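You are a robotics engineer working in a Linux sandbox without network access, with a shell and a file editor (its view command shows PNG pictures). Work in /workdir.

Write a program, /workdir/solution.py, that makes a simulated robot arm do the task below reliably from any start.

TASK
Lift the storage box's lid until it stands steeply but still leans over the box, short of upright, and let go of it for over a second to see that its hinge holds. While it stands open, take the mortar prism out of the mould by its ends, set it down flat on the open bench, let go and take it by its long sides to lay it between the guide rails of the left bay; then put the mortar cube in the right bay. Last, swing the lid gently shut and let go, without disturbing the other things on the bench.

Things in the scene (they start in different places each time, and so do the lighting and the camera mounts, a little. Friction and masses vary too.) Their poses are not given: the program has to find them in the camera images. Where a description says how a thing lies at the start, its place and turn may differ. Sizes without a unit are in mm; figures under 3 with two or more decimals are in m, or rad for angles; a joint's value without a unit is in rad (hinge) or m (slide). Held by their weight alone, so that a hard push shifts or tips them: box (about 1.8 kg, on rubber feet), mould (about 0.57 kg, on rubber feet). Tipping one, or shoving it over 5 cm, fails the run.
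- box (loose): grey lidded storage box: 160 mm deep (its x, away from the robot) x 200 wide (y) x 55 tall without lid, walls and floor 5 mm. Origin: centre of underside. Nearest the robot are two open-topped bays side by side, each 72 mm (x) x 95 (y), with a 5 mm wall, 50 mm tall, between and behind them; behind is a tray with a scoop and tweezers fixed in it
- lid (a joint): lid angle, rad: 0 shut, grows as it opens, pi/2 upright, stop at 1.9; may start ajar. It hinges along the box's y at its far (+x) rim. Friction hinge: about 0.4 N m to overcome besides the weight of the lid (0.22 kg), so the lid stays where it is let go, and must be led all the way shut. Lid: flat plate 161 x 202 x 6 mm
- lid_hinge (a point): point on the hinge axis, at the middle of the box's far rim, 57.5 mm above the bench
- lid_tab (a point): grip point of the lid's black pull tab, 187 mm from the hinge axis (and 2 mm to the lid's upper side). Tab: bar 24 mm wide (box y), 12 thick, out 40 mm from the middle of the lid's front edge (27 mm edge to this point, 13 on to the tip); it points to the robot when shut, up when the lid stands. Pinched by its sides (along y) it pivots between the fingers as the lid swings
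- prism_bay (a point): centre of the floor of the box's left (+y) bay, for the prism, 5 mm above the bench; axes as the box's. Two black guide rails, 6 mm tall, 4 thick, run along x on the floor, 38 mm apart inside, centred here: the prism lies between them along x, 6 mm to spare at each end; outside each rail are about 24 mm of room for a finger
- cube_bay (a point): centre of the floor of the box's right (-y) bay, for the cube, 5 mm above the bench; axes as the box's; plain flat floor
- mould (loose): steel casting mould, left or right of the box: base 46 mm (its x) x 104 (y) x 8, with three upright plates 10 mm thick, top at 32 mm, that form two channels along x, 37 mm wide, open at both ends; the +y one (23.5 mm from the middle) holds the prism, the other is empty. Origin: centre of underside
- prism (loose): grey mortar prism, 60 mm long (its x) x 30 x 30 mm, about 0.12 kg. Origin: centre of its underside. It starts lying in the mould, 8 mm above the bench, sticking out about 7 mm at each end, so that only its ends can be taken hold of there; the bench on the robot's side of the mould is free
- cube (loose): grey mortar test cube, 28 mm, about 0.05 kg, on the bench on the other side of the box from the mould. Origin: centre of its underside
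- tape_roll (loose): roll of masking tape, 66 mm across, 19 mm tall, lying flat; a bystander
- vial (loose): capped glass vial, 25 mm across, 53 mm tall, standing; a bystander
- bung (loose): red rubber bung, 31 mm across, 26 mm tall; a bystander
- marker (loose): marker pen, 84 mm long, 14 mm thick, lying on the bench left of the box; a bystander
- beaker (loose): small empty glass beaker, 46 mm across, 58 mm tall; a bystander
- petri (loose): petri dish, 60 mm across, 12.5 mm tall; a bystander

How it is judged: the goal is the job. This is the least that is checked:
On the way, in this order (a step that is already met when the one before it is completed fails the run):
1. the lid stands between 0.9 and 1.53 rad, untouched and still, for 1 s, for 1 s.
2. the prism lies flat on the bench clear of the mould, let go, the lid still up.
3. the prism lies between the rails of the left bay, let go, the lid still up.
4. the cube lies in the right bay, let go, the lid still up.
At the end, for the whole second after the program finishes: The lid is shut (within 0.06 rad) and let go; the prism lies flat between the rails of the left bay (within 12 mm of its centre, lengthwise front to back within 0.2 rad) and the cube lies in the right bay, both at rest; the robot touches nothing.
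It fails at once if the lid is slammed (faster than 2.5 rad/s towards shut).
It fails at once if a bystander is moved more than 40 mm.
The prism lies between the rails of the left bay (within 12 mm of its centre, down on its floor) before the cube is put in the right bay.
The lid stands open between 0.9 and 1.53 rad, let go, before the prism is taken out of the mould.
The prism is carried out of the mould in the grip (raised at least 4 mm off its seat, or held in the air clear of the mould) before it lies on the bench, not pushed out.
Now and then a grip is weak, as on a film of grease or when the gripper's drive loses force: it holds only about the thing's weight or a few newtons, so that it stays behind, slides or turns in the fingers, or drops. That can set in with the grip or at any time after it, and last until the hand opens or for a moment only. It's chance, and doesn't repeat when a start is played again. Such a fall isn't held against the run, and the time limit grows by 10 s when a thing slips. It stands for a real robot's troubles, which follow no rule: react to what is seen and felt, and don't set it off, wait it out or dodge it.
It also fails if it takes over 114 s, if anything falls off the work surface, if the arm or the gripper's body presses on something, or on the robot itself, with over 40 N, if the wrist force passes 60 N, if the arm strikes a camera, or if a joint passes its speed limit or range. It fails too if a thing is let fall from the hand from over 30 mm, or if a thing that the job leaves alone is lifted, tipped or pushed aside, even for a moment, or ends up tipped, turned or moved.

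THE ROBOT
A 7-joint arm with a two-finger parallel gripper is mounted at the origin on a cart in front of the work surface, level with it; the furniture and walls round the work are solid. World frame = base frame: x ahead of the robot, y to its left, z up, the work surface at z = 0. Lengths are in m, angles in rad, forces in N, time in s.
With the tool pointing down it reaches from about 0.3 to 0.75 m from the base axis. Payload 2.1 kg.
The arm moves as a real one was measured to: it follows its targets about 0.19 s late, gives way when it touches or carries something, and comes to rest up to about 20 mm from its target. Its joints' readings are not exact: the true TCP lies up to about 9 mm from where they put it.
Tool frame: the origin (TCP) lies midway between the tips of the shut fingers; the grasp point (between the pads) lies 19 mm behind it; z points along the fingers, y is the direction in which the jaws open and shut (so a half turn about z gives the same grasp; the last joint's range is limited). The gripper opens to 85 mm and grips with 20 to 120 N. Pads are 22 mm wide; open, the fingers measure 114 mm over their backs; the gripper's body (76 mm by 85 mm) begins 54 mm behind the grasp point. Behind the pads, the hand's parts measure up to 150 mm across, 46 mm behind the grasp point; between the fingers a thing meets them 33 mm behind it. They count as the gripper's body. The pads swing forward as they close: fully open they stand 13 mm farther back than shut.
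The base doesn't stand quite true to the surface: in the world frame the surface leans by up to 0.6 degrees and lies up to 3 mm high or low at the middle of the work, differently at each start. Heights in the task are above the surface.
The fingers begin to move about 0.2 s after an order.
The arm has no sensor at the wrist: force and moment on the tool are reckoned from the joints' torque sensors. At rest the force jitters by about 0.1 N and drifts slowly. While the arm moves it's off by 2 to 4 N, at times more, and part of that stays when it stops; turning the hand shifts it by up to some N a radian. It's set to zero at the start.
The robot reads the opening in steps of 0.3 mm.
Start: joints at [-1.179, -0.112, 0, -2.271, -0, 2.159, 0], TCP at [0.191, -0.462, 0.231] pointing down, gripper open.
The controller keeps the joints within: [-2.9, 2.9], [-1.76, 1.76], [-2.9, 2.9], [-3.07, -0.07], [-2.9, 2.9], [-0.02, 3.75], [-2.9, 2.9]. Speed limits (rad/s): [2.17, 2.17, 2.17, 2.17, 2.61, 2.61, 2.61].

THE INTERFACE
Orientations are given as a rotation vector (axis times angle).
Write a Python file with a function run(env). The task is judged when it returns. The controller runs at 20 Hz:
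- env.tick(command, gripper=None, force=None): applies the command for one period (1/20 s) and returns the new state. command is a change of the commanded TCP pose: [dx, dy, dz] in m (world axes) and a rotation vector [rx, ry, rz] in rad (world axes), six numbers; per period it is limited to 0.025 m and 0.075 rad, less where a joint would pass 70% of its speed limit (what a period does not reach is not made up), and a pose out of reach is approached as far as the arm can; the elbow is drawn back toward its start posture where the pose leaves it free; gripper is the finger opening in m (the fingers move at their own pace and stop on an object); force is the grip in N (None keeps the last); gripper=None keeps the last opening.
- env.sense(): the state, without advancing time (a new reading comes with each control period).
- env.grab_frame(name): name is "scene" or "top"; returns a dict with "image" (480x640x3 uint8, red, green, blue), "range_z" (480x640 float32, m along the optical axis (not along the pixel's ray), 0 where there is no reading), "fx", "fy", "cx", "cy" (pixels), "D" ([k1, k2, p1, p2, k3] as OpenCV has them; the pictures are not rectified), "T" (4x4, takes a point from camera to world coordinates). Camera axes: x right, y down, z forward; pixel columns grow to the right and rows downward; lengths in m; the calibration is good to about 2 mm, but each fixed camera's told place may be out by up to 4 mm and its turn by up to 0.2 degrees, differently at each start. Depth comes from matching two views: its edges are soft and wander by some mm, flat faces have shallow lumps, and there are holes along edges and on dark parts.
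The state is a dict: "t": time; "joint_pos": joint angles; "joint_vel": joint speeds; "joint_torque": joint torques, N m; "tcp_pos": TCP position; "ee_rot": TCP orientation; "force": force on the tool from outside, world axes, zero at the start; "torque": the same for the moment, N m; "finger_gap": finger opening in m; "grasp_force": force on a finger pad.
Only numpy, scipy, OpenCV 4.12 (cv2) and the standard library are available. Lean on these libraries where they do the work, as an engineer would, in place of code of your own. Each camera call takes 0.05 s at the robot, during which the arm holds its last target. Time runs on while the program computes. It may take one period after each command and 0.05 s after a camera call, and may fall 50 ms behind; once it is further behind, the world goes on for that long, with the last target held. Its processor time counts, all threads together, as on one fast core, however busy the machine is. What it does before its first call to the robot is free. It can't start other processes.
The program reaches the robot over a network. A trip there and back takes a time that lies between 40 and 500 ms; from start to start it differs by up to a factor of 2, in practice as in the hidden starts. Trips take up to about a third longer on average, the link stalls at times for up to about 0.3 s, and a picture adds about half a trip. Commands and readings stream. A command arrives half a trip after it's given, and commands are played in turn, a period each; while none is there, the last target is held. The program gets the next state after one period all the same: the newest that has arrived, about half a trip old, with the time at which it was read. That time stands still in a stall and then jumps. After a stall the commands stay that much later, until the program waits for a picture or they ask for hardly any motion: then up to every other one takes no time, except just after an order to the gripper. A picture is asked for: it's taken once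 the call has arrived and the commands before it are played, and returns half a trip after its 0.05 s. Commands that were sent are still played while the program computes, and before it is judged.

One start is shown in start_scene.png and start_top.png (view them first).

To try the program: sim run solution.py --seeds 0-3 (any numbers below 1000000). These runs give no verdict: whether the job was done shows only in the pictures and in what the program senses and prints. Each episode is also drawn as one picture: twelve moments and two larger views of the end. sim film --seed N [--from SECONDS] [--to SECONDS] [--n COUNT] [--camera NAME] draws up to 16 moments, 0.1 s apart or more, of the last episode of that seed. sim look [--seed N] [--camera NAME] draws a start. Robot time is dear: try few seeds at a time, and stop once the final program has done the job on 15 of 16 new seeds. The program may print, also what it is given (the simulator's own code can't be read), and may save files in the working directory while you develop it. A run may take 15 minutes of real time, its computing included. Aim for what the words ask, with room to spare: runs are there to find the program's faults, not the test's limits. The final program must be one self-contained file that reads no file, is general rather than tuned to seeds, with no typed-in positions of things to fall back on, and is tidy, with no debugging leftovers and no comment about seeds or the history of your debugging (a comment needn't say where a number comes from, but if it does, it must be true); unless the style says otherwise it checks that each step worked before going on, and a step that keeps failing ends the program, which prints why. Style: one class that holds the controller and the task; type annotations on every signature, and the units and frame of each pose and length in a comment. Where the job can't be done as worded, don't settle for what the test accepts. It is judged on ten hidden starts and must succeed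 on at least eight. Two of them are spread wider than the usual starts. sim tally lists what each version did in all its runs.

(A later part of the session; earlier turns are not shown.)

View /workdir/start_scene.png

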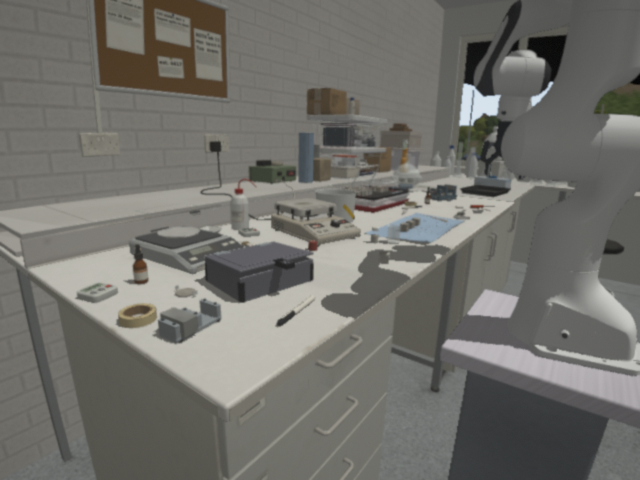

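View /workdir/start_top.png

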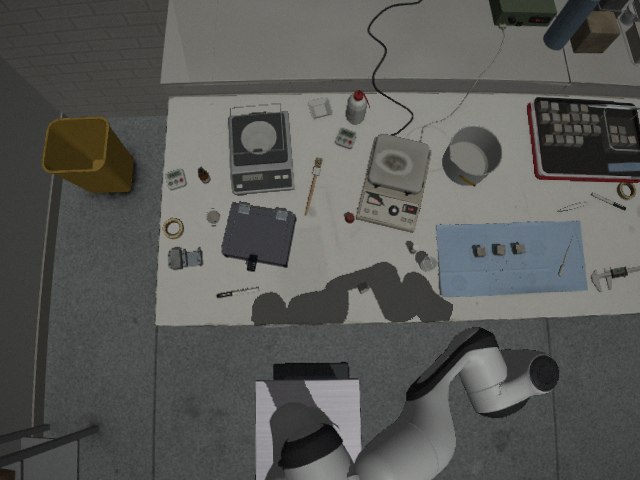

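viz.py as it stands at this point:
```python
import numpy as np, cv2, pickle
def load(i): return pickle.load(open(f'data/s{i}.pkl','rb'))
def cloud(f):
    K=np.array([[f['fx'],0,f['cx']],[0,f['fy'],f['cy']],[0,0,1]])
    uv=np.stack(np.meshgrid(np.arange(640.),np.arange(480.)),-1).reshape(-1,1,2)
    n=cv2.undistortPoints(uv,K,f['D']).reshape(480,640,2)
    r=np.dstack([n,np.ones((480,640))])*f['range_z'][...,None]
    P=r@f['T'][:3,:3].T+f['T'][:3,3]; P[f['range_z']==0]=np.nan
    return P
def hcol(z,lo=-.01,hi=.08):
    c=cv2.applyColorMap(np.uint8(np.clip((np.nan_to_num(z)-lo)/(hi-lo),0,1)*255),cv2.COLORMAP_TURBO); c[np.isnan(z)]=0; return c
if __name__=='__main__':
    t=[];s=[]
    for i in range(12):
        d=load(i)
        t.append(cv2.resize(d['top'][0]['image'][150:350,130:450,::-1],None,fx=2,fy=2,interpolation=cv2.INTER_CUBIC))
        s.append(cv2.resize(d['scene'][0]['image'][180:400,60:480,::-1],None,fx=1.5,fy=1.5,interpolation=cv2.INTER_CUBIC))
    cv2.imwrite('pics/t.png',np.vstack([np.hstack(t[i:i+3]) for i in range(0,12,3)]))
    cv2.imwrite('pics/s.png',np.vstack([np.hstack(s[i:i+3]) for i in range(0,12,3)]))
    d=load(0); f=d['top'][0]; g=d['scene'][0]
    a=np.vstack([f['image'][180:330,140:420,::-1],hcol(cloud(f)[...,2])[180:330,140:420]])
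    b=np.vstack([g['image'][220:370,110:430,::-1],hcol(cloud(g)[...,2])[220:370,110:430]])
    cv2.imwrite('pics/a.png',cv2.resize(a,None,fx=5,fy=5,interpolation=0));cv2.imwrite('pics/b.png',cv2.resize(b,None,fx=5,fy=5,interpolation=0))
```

```bash
cd /workdir; cat > exp1.py <<'E'
import numpy as np, pickle
from scipy.spatial.transform import Rotation as R
def run(env):
    s=env.sense(); L=[]; F=[]
    c={'p':s['tcp_pos'].copy(),'r':R.from_rotvec(s['ee_rot'])}
    def tick(p,r,g=None,tag=''):
        s=env.tick(np.r_[p-c['p'],(r*c['r'].inv()).as_rotvec()],g); c['p']=p.copy(); c['r']=r
        L.append((tag,p.copy(),r.as_rotvec(),s)); return s
    def down(y): return R.from_euler('z',y)*R.from_euler('x',np.pi)
    def mv(p,r,T,hold=1.2,g=None,tag='',lin=False):
        p=np.array(p,float);p0=c['p'].copy(); r0=c['r']; w=(r*r0.inv()).as_rotvec(); n=int(T*20)
        for i in range(1,n+1):
            u=i/n
            if not lin: u=u*u*(3-2*u)
            tick(p0+(p-p0)*u,R.from_rotvec(w*u)*r0,g,tag)
        for i in range(int(hold*20)): s=tick(p,r,g,tag+'h')
        print(tag,round(s['t'],2),np.round((s['tcp_pos']-p)*1e3,1),np.round((R.from_rotvec(s['ee_rot'])*r.inv()).as_rotvec(),3),np.round(s['force'],1),np.round(s['joint_pos'],2))
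    def pic(): F.append((env.grab_frame('top'),env.grab_frame('scene'),env.sense()))
    mv([.48,-.15,.2],down(0),2,tag='a');pic()
    mv([.5,.2,.16],down(0),2,tag='b',g=0.03);pic()
    mv([.45,.38,.12],down(np.pi/2),2,tag='c',g=0);pic()
    mv([.45,-.05,.16],down(0),2,tag='d')
    mv([.45,-.05,.04],down(0),1,tag='e');pic()
    for k,d in enumerate([(.02,0,0),(-.02,0,0),(0,.02,0),(0,-.02,0),(0,0,.02),(0,0,-.02)]):
        mv(c['p']+d,down(0),1.5,.7,tag='r%d'%k,lin=True)
    f0=env.sense()['force'][2]
    for i in range(100):
        s=tick(c['p']-[0,0,.001],c['r'],tag='t')
        if s['force'][2]-f0>8: break
    mv(c['p'],c['r'],.1,tag='t2');pic()
    mv(c['p']+[0,0,.05],c['r'],1,tag='u')
    pickle.dump((L,F),open('/workdir/data/e1.pkl','wb'))
E
sim run exp1.py --seeds 0; cat > a1.py <<'E'
import pickle,numpy as np,cv2
from viz import *
np.set_printoptions(precision=1,suppress=True,linewidth=200)
L,F=pickle.load(open('data/e1.pkl','rb'))
for i,(t,p,r,s) in enumerate(L):
    if t[0] in 'ertu' and i%3==0: print(t,'%.2f'%s['t'],p*1e3,s['tcp_pos']*1e3,s['force'])
cv2.imwrite('pics/a.png',cv2.resize(np.vstack([np.hstack([a['image'][150:390,100:450,::-1],b['image'][130:370,100:500,::-1]]) for a,b,s in F[:4]]),None,fx=2,fy=2,interpolation=2))
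E
python a1.py
```

View /workdir/pics/a.png

```text
seed 0: ran (39.34 s)
  peaks (forces smoothed over 0.04 s; joint_speed as a share of its limit): {'wrist_N': 12.58, 'joint_speed': 0.33}
  printed:
    a 3.05 [-6.   4.5 -1.3] [ 0.014  0.002 -0.024] [-5.3 -1.1 -1.6] [-0.54 -0.08  0.23 -2.32  0.04  2.24 -0.31]
    b 7.03 [-6.6 -2.7 -1.4] [0.006 0.008 0.011] [-5.1 -1.2 -1. ] [ 0.11  0.08  0.27 -2.24 -0.02  2.32  0.38]
    c 10.98 [-4.9 -5.7 -2. ] [-0.008  0.006 -0.018] [-3.8 -7.5  0.2] [ 0.49  0.29  0.21 -2.08 -0.09  2.35 -0.79]
    d 14.96 [ 5.4  0.6 -5.7] [ 0.01  -0.004  0.015] [-5.8 -1.2 -0.4] [ 0.07 -0.12 -0.18 -2.5  -0.02  2.39 -0.12]
    e 17.12 [-5.  -0.5 -1.9] [-0.007  0.012 -0.001] [-5.7 -1.5 -0. ] [-0.01  0.15 -0.09 -2.56  0.01  2.7  -0.12]
    r0 20.12 [-4.4 -0.1  0.3] [-0.005 -0.008  0.002] [-5.2 -1.1 -0.2] [-0.05  0.18 -0.05 -2.52  0.01  2.7  -0.12]
    r1 22.15 [ 4.7 -1.9 -5.1] [-0.001  0.009 -0.006] [-4.2 -1.1  0.3] [-0.07  0.17 -0.04 -2.53  0.01  2.7  -0.12]
    r2 24.5 [  3.2 -11.6  -4.2] [0.003 0.009 0.009] [-4.9 -6.5  0.4] [-0.07  0.17 -0.02 -2.54  0.01  2.7  -0.11]
    r3 26.71 [ 2.3  2.6 -4.4] [ 0.003  0.01  -0.004] [-5.2 -2.3 -0.8] [-0.08  0.17 -0.02 -2.54  0.01  2.7  -0.11]
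    r4 28.91 [ 8.1  1.9 -7.1] [ 0.002 -0.013 -0.005] [-5.2 -1.1 -0.9] [-0.09  0.12 -0.02 -2.55  0.01  2.68 -0.11]
    r5 31.12 [-1.8  2.3  1.4] [ 0.004  0.009 -0.006] [-4.5 -1.6  0.5] [-0.09  0.14 -0.02 -2.56  0.01  2.69 -0.11]
    t2 34.82 [-3.   0.  14.9] [-0.     0.003 -0.009] [-10.2  -1.6  12. ] [-0.09  0.24 -0.02 -2.56  0.01  2.79 -0.11]
    u 37.77 [ 4.4 -0.1 -6.2] [ 0.    -0.014 -0.009] [-4.8 -1.7 -0.6] [-0.09  0.17 -0.02 -2.56  0.01  2.74 -0.11]
seed 0 drawn, picture: /workdir/pics/film_13_0.png
1 run
e 15.09 [450.  -50.  152.7] [455.4 -49.5 154.4] [-5.9 -1.3 -0.3]
e 15.22 [450.  -50.  134.1] [455.4 -49.7 154.4] [-5.9 -1.4 -0.3]
e 15.41 [450. -50. 109.] [455.3 -49.9 154.4] [-5.8 -1.5 -0.1]
e 15.55 [450.  -50.   82.2] [452.1 -49.8 151.2] [-5.9 -2.3  0.2]
e 15.70 [450.  -50.   58.8] [449.4 -50.2 138.2] [-4.2 -1.   1. ]
e 15.84 [450.  -50.   43.4] [447.8 -50.8 115.9] [-6.2 -1.6  0.1]
eh 16.01 [450. -50.  40.] [446.7 -50.7  85.1] [-5.7 -0.6  0.1]
eh 16.12 [450. -50.  40.] [446.4 -50.6  65.5] [-5.8 -0.9 -0.7]
eh 16.29 [450. -50.  40.] [445.4 -50.5  45.1] [-5.7 -1.4 -0.5]
eh 16.40 [450. -50.  40.] [444.5 -50.6  39. ] [-6.5 -1.7 -0.5]
eh 16.60 [450. -50.  40.] [444.8 -50.8  38.1] [-5.8 -1.5  0. ]
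eh 16.75 [450. -50.  40.] [444.9 -50.8  38.1] [-5.9 -1.3 -0.1]
eh 16.89 [450. -50.  40.] [444.9 -50.7  38.1] [-5.7 -1.5 -0.2]
eh 17.02 [450. -50.  40.] [445.  -50.6  38.1] [-5.8 -1.6 -0.2]
r0 17.97 [450.7 -50.   40. ] [445.  -50.3  38. ] [-5.9 -1.9 -0.4]
r0 18.09 [452.7 -50.   40. ] [445.  -50.3  38. ] [-5.9 -1.9 -0.3]
r0 18.27 [454.7 -50.   40. ] [445.  -50.3  38. ] [-5.9 -1.9 -0.4]
r0 18.38 [456.7 -50.   40. ] [445.1 -50.2  38.1] [-6.  -1.9 -0.3]
r0 18.55 [458.7 -50.   40. ] [446.6 -50.   38.8] [-5.7 -1.9 -0. ]
r0 18.71 [460.7 -50.   40. ] [448.6 -50.   39.9] [-6.1 -1.8 -0.5]
r0 18.87 [462.7 -50.   40. ] [450.5 -49.9  40.9] [-5.9 -2.1 -0.7]
r0 19.02 [464.7 -50.   40. ] [452.6 -49.9  41.4] [-5.4 -2.4 -0.9]
r0 19.15 [466.7 -50.   40. ] [454.4 -49.9  41.4] [-5.1 -2.2 -0.9]
r0 19.28 [468.7 -50.   40. ] [456.3 -50.   41.3] [-5.4 -1.8 -1. ]
r0h 19.47 [470. -50.  40.] [459.1 -50.   41.1] [-5.6 -1.9 -1.1]
r0h 19.59 [470. -50.  40.] [461.  -50.   40.9] [-5.1 -1.2 -0.8]
r0h 19.72 [470. -50.  40.] [462.9 -50.1  40.9] [-5.1 -1.3 -0.3]
r0h 19.92 [470. -50.  40.] [465.2 -50.1  40.6] [-5.  -1.4 -0.3]
r0h 20.07 [470. -50.  40.] [465.6 -50.1  40.4] [-5.1 -1.2 -0.3]
r1 20.19 [468.7 -50.   40. ] [465.6 -50.1  40.3] [-5.1 -1.1 -0.1]
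r1 20.37 [466.7 -50.   40. ] [465.6 -50.1  40.3] [-5.2 -1.3 -0. ]
r1 20.50 [464.7 -50.   40. ] [465.6 -50.   40.3] [-5.  -1.2 -0.2]
r1 20.65 [462.7 -50.   40. ] [465.6 -50.1  40.3] [-4.9 -1.2 -0.2]
r1 20.82 [460.7 -50.   40. ] [465.6 -50.3  40.3] [-5.  -1.2 -0.1]
r1 20.97 [458.7 -50.   40. ] [465.6 -50.4  40.3] [-5.  -1.1 -0.3]
r1 21.12 [456.7 -50.   40. ] [465.1 -50.6  40. ] [-5.  -1.1 -0.1]
r1 21.24 [454.7 -50.   40. ] [463.8 -50.6  39.3] [-4.9 -1.2  0.4]
r1 21.38 [452.7 -50.   40. ] [462.  -50.5  38.3] [-4.9 -0.9  0.6]
r1 21.57 [450.7 -50.   40. ] [459.5 -50.5  36.9] [-4.5 -0.5 -0.2]
r1h 21.73 [450. -50.  40.] [458.  -50.9  36.1] [-4.3 -0.9 -0.1]
r1h 21.86 [450. -50.  40.] [456.8 -51.3  35.5] [-4.  -1.1  0.4]
r1h 21.99 [450. -50.  40.] [455.6 -51.7  35. ] [-4.1 -1.1  0.5]
r1h 22.15 [450. -50.  40.] [454.7 -51.9  34.9] [-4.2 -1.1  0.3]
r1h 22.15 [450. -50.  40.] [454.7 -51.9  34.9] [-4.2 -1.1  0.3]
r2 22.48 [450. -48.  40.] [454.3 -51.9  34.9] [-4.1 -1.1  0.3]
r2 22.62 [450. -46.  40.] [454.3 -51.9  34.9] [-4.2 -1.1  0.3]
r2 22.74 [450. -44.  40.] [454.3 -51.7  34.9] [-4.2 -1.9  0.3]
r2 22.91 [450. -42.  40.] [454.2 -51.5  35. ] [-4.4 -2.6  0.6]
r2 23.07 [450. -40.  40.] [454.2 -51.1  35.3] [-4.6 -3.9  0.9]
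r2 23.19 [450. -38.  40.] [454.2 -50.8  35.6] [-4.8 -4.4  0.8]
r2 23.32 [450. -36.  40.] [454.2 -50.4  35.9] [-4.9 -4.8  0.9]
r2 23.51 [450. -34.  40.] [454.  -49.1  36. ] [-5.1 -5.   1.2]
r2 23.67 [450. -32.  40.] [453.8 -47.6  35.9] [-5.3 -5.9  1. ]
r2 23.77 [450. -30.  40.] [453.7 -46.5  35.9] [-5.5 -6.1  0.9]
r2h 23.97 [450. -30.  40.] [453.5 -44.6  35.9] [-5.7 -5.9  0.4]
r2h 24.06 [450. -30.  40.] [453.4 -43.7  35.8] [-5.3 -6.2  0.1]
r2h 24.06 [450. -30.  40.] [453.4 -43.7  35.8] [-5.3 -6.2  0.1]
r2h 24.43 [450. -30.  40.] [453.2 -41.6  35.8] [-4.8 -6.4  0.5]
r3 24.50 [450.  -30.7  40. ] [453.2 -41.6  35.8] [-4.9 -6.5  0.4]
r3 24.73 [450.  -32.7  40. ] [453.2 -41.6  35.8] [-5.  -6.3  0.5]
r3 24.88 [450.  -34.7  40. ] [453.2 -41.6  35.8] [-4.9 -6.4  0.4]
r3 25.02 [450.  -36.7  40. ] [453.2 -41.6  35.8] [-4.9 -6.3  0.6]
r3 25.15 [450.  -38.7  40. ] [453.2 -41.6  35.8] [-4.9 -6.4  0.4]
r3 25.32 [450.  -40.7  40. ] [453.2 -41.6  35.8] [-4.8 -5.8  0.5]
r3 25.47 [450.  -42.7  40. ] [453.2 -41.8  35.8] [-4.7 -4.8  0.4]
r3 25.62 [450.  -44.7  40. ] [453.2 -41.9  35.8] [-4.6 -3.9  0.5]
r3 25.77 [450.  -46.7  40. ] [453.2 -42.1  35.8] [-4.5 -2.8  0.5]
r3 25.78 [450.  -48.7  40. ] [453.2 -42.1  35.8] [-4.5 -2.8  0.5]
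r3h 26.07 [450. -50.  40.] [452.8 -43.1  35.7] [-4.3 -1.8 -0.2]
r3h 26.19 [450. -50.  40.] [452.6 -43.8  35.6] [-4.6 -2.  -0.2]
r3h 26.36 [450. -50.  40.] [452.5 -44.9  35.6] [-4.7 -2.  -0.6]
r3h 26.52 [450. -50.  40.] [452.4 -46.5  35.6] [-5.1 -2.2 -0.3]
r3h 26.68 [450. -50.  40.] [452.3 -47.4  35.6] [-5.3 -2.3 -0.7]
r4 26.81 [450.  -50.   41.3] [452.3 -47.4  35.6] [-5.3 -2.4 -0.7]
r4 26.92 [450.  -50.   43.3] [452.3 -47.4  35.6] [-5.3 -2.3 -0.7]
r4 26.92 [450.  -50.   45.3] [452.3 -47.4  35.6] [-5.3 -2.3 -0.7]
r4 27.25 [450.  -50.   47.3] [452.3 -47.4  35.6] [-5.2 -2.3 -0.7]
r4 27.42 [450.  -50.   49.3] [452.3 -47.4  35.8] [-5.2 -2.2 -0.5]
r4 27.53 [450.  -50.   51.3] [452.8 -47.5  36.5] [-5.4 -2.1 -0.4]
r4 27.70 [450.  -50.   53.3] [454.1 -47.6  38.5] [-5.7 -2.  -0.9]
r4 27.86 [450.  -50.   55.3] [455.5 -47.8  40.7] [-6.1 -2.  -0.9]
r4 28.02 [450.  -50.   57.3] [456.8 -48.   42.8] [-6.3 -2.  -0.8]
r4 28.12 [450.  -50.   59.3] [457.4 -48.   44. ] [-6.3 -1.7 -0.6]
r4h 28.27 [450. -50.  60.] [457.9 -48.1  45.6] [-6.4 -1.8 -1.1]
r4h 28.42 [450. -50.  60.] [458.  -48.1  47.5] [-5.9 -1.7 -0.8]
r4h 28.42 [450. -50.  60.] [458.  -48.1  47.5] [-5.9 -1.7 -0.8]
r4h 28.77 [450. -50.  60.] [458.2 -48.1  52.2] [-4.9 -1.3 -0.8]
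r4h 28.91 [450. -50.  60.] [458.1 -48.1  52.9] [-5.2 -1.1 -0.9]
r5 29.06 [450. -50.  58.] [457.8 -48.2  52.9] [-5.2 -1.1 -1. ]
r5 29.22 [450. -50.  56.] [457.7 -48.2  52.8] [-5.1 -1.3 -1.1]
r5 29.35 [450. -50.  54.] [457.5 -48.2  52.7] [-5.  -1.3 -0.6]
r5 29.50 [450. -50.  52.] [456.6 -48.1  52.1] [-4.9 -1.4 -0.8]
r5 29.67 [450. -50.  50.] [455.3 -48.   51.4] [-4.9 -1.4 -1.2]
r5 29.80 [450. -50.  48.] [454.3 -48.   50.9] [-4.9 -1.  -0.8]
r5 29.95 [450. -50.  46.] [453.3 -47.9  50.2] [-5.  -0.9 -0.8]
r5 30.12 [450. -50.  44.] [452.1 -47.8  49.6] [-4.8 -1.1 -0.6]
r5 30.15 [450. -50.  42.] [451.9 -47.8  49.5] [-4.8 -1.1 -0.3]
r5 30.42 [450. -50.  40.] [450.2 -47.7  47.4] [-4.3 -1.1 -0.5]
r5h 30.57 [450. -50.  40.] [449.5 -47.6  46.2] [-4.2 -1.4 -0.3]
r5h 30.71 [450. -50.  40.] [448.9 -47.6  45.2] [-4.2 -1.2  0.1]
r5h 30.83 [450. -50.  40.] [448.6 -47.6  44. ] [-4.2 -1.1  0.7]
r5h 31.02 [450. -50.  40.] [448.3 -47.6  41.9] [-4.5 -1.5  0.5]
t 31.14 [450. -50.  39.] [448.2 -47.7  41.4] [-4.5 -1.5  0.5]
t 31.28 [450. -50.  36.] [448.2 -47.7  41.4] [-4.4 -1.5  0.5]
t 31.47 [450. -50.  33.] [448.3 -47.7  41.4] [-4.5 -1.4  0.6]
t 31.62 [450. -50.  30.] [448.5 -47.7  40.6] [-4.7 -1.8  0.8]
t 31.72 [450. -50.  27.] [448.5 -47.8  39.1] [-4.6 -1.4  0.7]
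t 31.82 [450. -50.  24.] [448.4 -47.8  37.1] [-4.6 -1.6  0.9]
t 32.07 [450. -50.  21.] [448.  -47.9  31.6] [-4.3 -1.5  0.6]
t 32.22 [450. -50.  18.] [447.7 -48.   28.9] [-4.6 -1.6  0.5]
t 32.38 [450. -50.  15.] [447.9 -48.3  27.3] [-4.9 -2.1  2.1]
t 32.52 [450. -50.  12.] [448.3 -49.2  25.9] [-5.2 -2.3  1.8]
t 32.65 [450. -50.   9.] [448.1 -49.4  24. ] [-5.3 -3.1  2.1]
t 32.79 [450. -50.   6.] [447.7 -49.5  21.1] [-5.9 -2.9  2.6]
t 32.98 [450. -50.   3.] [447.3 -49.5  17.2] [-6.5 -2.8  2.9]
t 33.08 [450. -50.  -0.] [447.3 -49.7  15.1] [-6.  -2.7  3. ]
t 33.27 [450. -50.  -3.] [447.2 -49.8  11.6] [-5.6 -2.7  2.6]
t 33.42 [450. -50.  -6.] [447.1 -49.9   8.8] [-5.1 -2.4  2.7]
t 33.57 [450. -50.  -9.] [446.9 -50.    5.9] [-8.1 -1.8 12.6]
t2h 33.69 [450. -50.  -9.] [447. -50.   6.] [-10.   -1.4  10. ]
t2h 33.87 [450. -50.  -9.] [447. -50.   6.] [-9.8 -1.5 10.4]
t2h 34.01 [450. -50.  -9.] [447.  -50.    5.9] [-10.1  -1.6  11.9]
t2h 34.15 [450. -50.  -9.] [447.  -50.    5.9] [-10.   -1.5  12. ]
t2h 34.33 [450. -50.  -9.] [447.  -50.    5.9] [-10.2  -1.5  12. ]
t2h 34.39 [450. -50.  -9.] [447.  -50.    5.9] [-10.2  -1.5  12. ]
t2h 34.60 [450. -50.  -9.] [447.  -50.    5.9] [-10.2  -1.5  12. ]
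t2h 34.77 [450. -50.  -9.] [447.  -50.    5.9] [-10.   -1.5  12.1]
u 35.62 [450.  -50.   -8.6] [447.  -50.    5.9] [-10.2  -1.5  12. ]
u 35.81 [450.  -50.   -3.8] [447.  -50.    5.9] [-10.1  -1.5  12.1]
u 35.95 [450.  -50.    5.1] [447.  -50.    5.9] [-10.2  -1.5  12.1]
u 36.08 [450. -50.  16.] [447.  -50.    5.9] [-10.2  -1.6  12.1]
u 36.25 [450.  -50.   26.9] [447. -50.   6.] [-9.2 -1.6  8.3]
u 36.40 [450.  -50.   35.8] [447.3 -50.    6.2] [-5.7 -1.7  0.2]
u 36.52 [450.  -50.   40.6] [448.9 -50.2   8.3] [-5.8 -1.  -0.8]
uh 36.68 [450. -50.  41.] [451.7 -50.3  16.9] [-6.  -1.1 -0.7]
uh 36.84 [450. -50.  41.] [453.4 -50.2  27.3] [-5.  -1.4  0.2]
uh 36.98 [450. -50.  41.] [454.4 -50.2  33.2] [-4.9 -1.2  0.1]
uh 37.15 [450. -50.  41.] [454.6 -50.2  34.9] [-5.  -1.4 -0.8]
uh 37.28 [450. -50.  41.] [454.5 -50.2  34.9] [-4.8 -1.5 -0.6]
uh 37.45 [450. -50.  41.] [454.4 -50.1  34.8] [-4.8 -1.6 -0.7]
uh 37.55 [450. -50.  41.] [454.4 -50.2  34.8] [-4.7 -1.6 -0.6]
uh 37.74 [450. -50.  41.] [454.4 -50.2  34.8] [-4.9 -1.7 -0.6]
```

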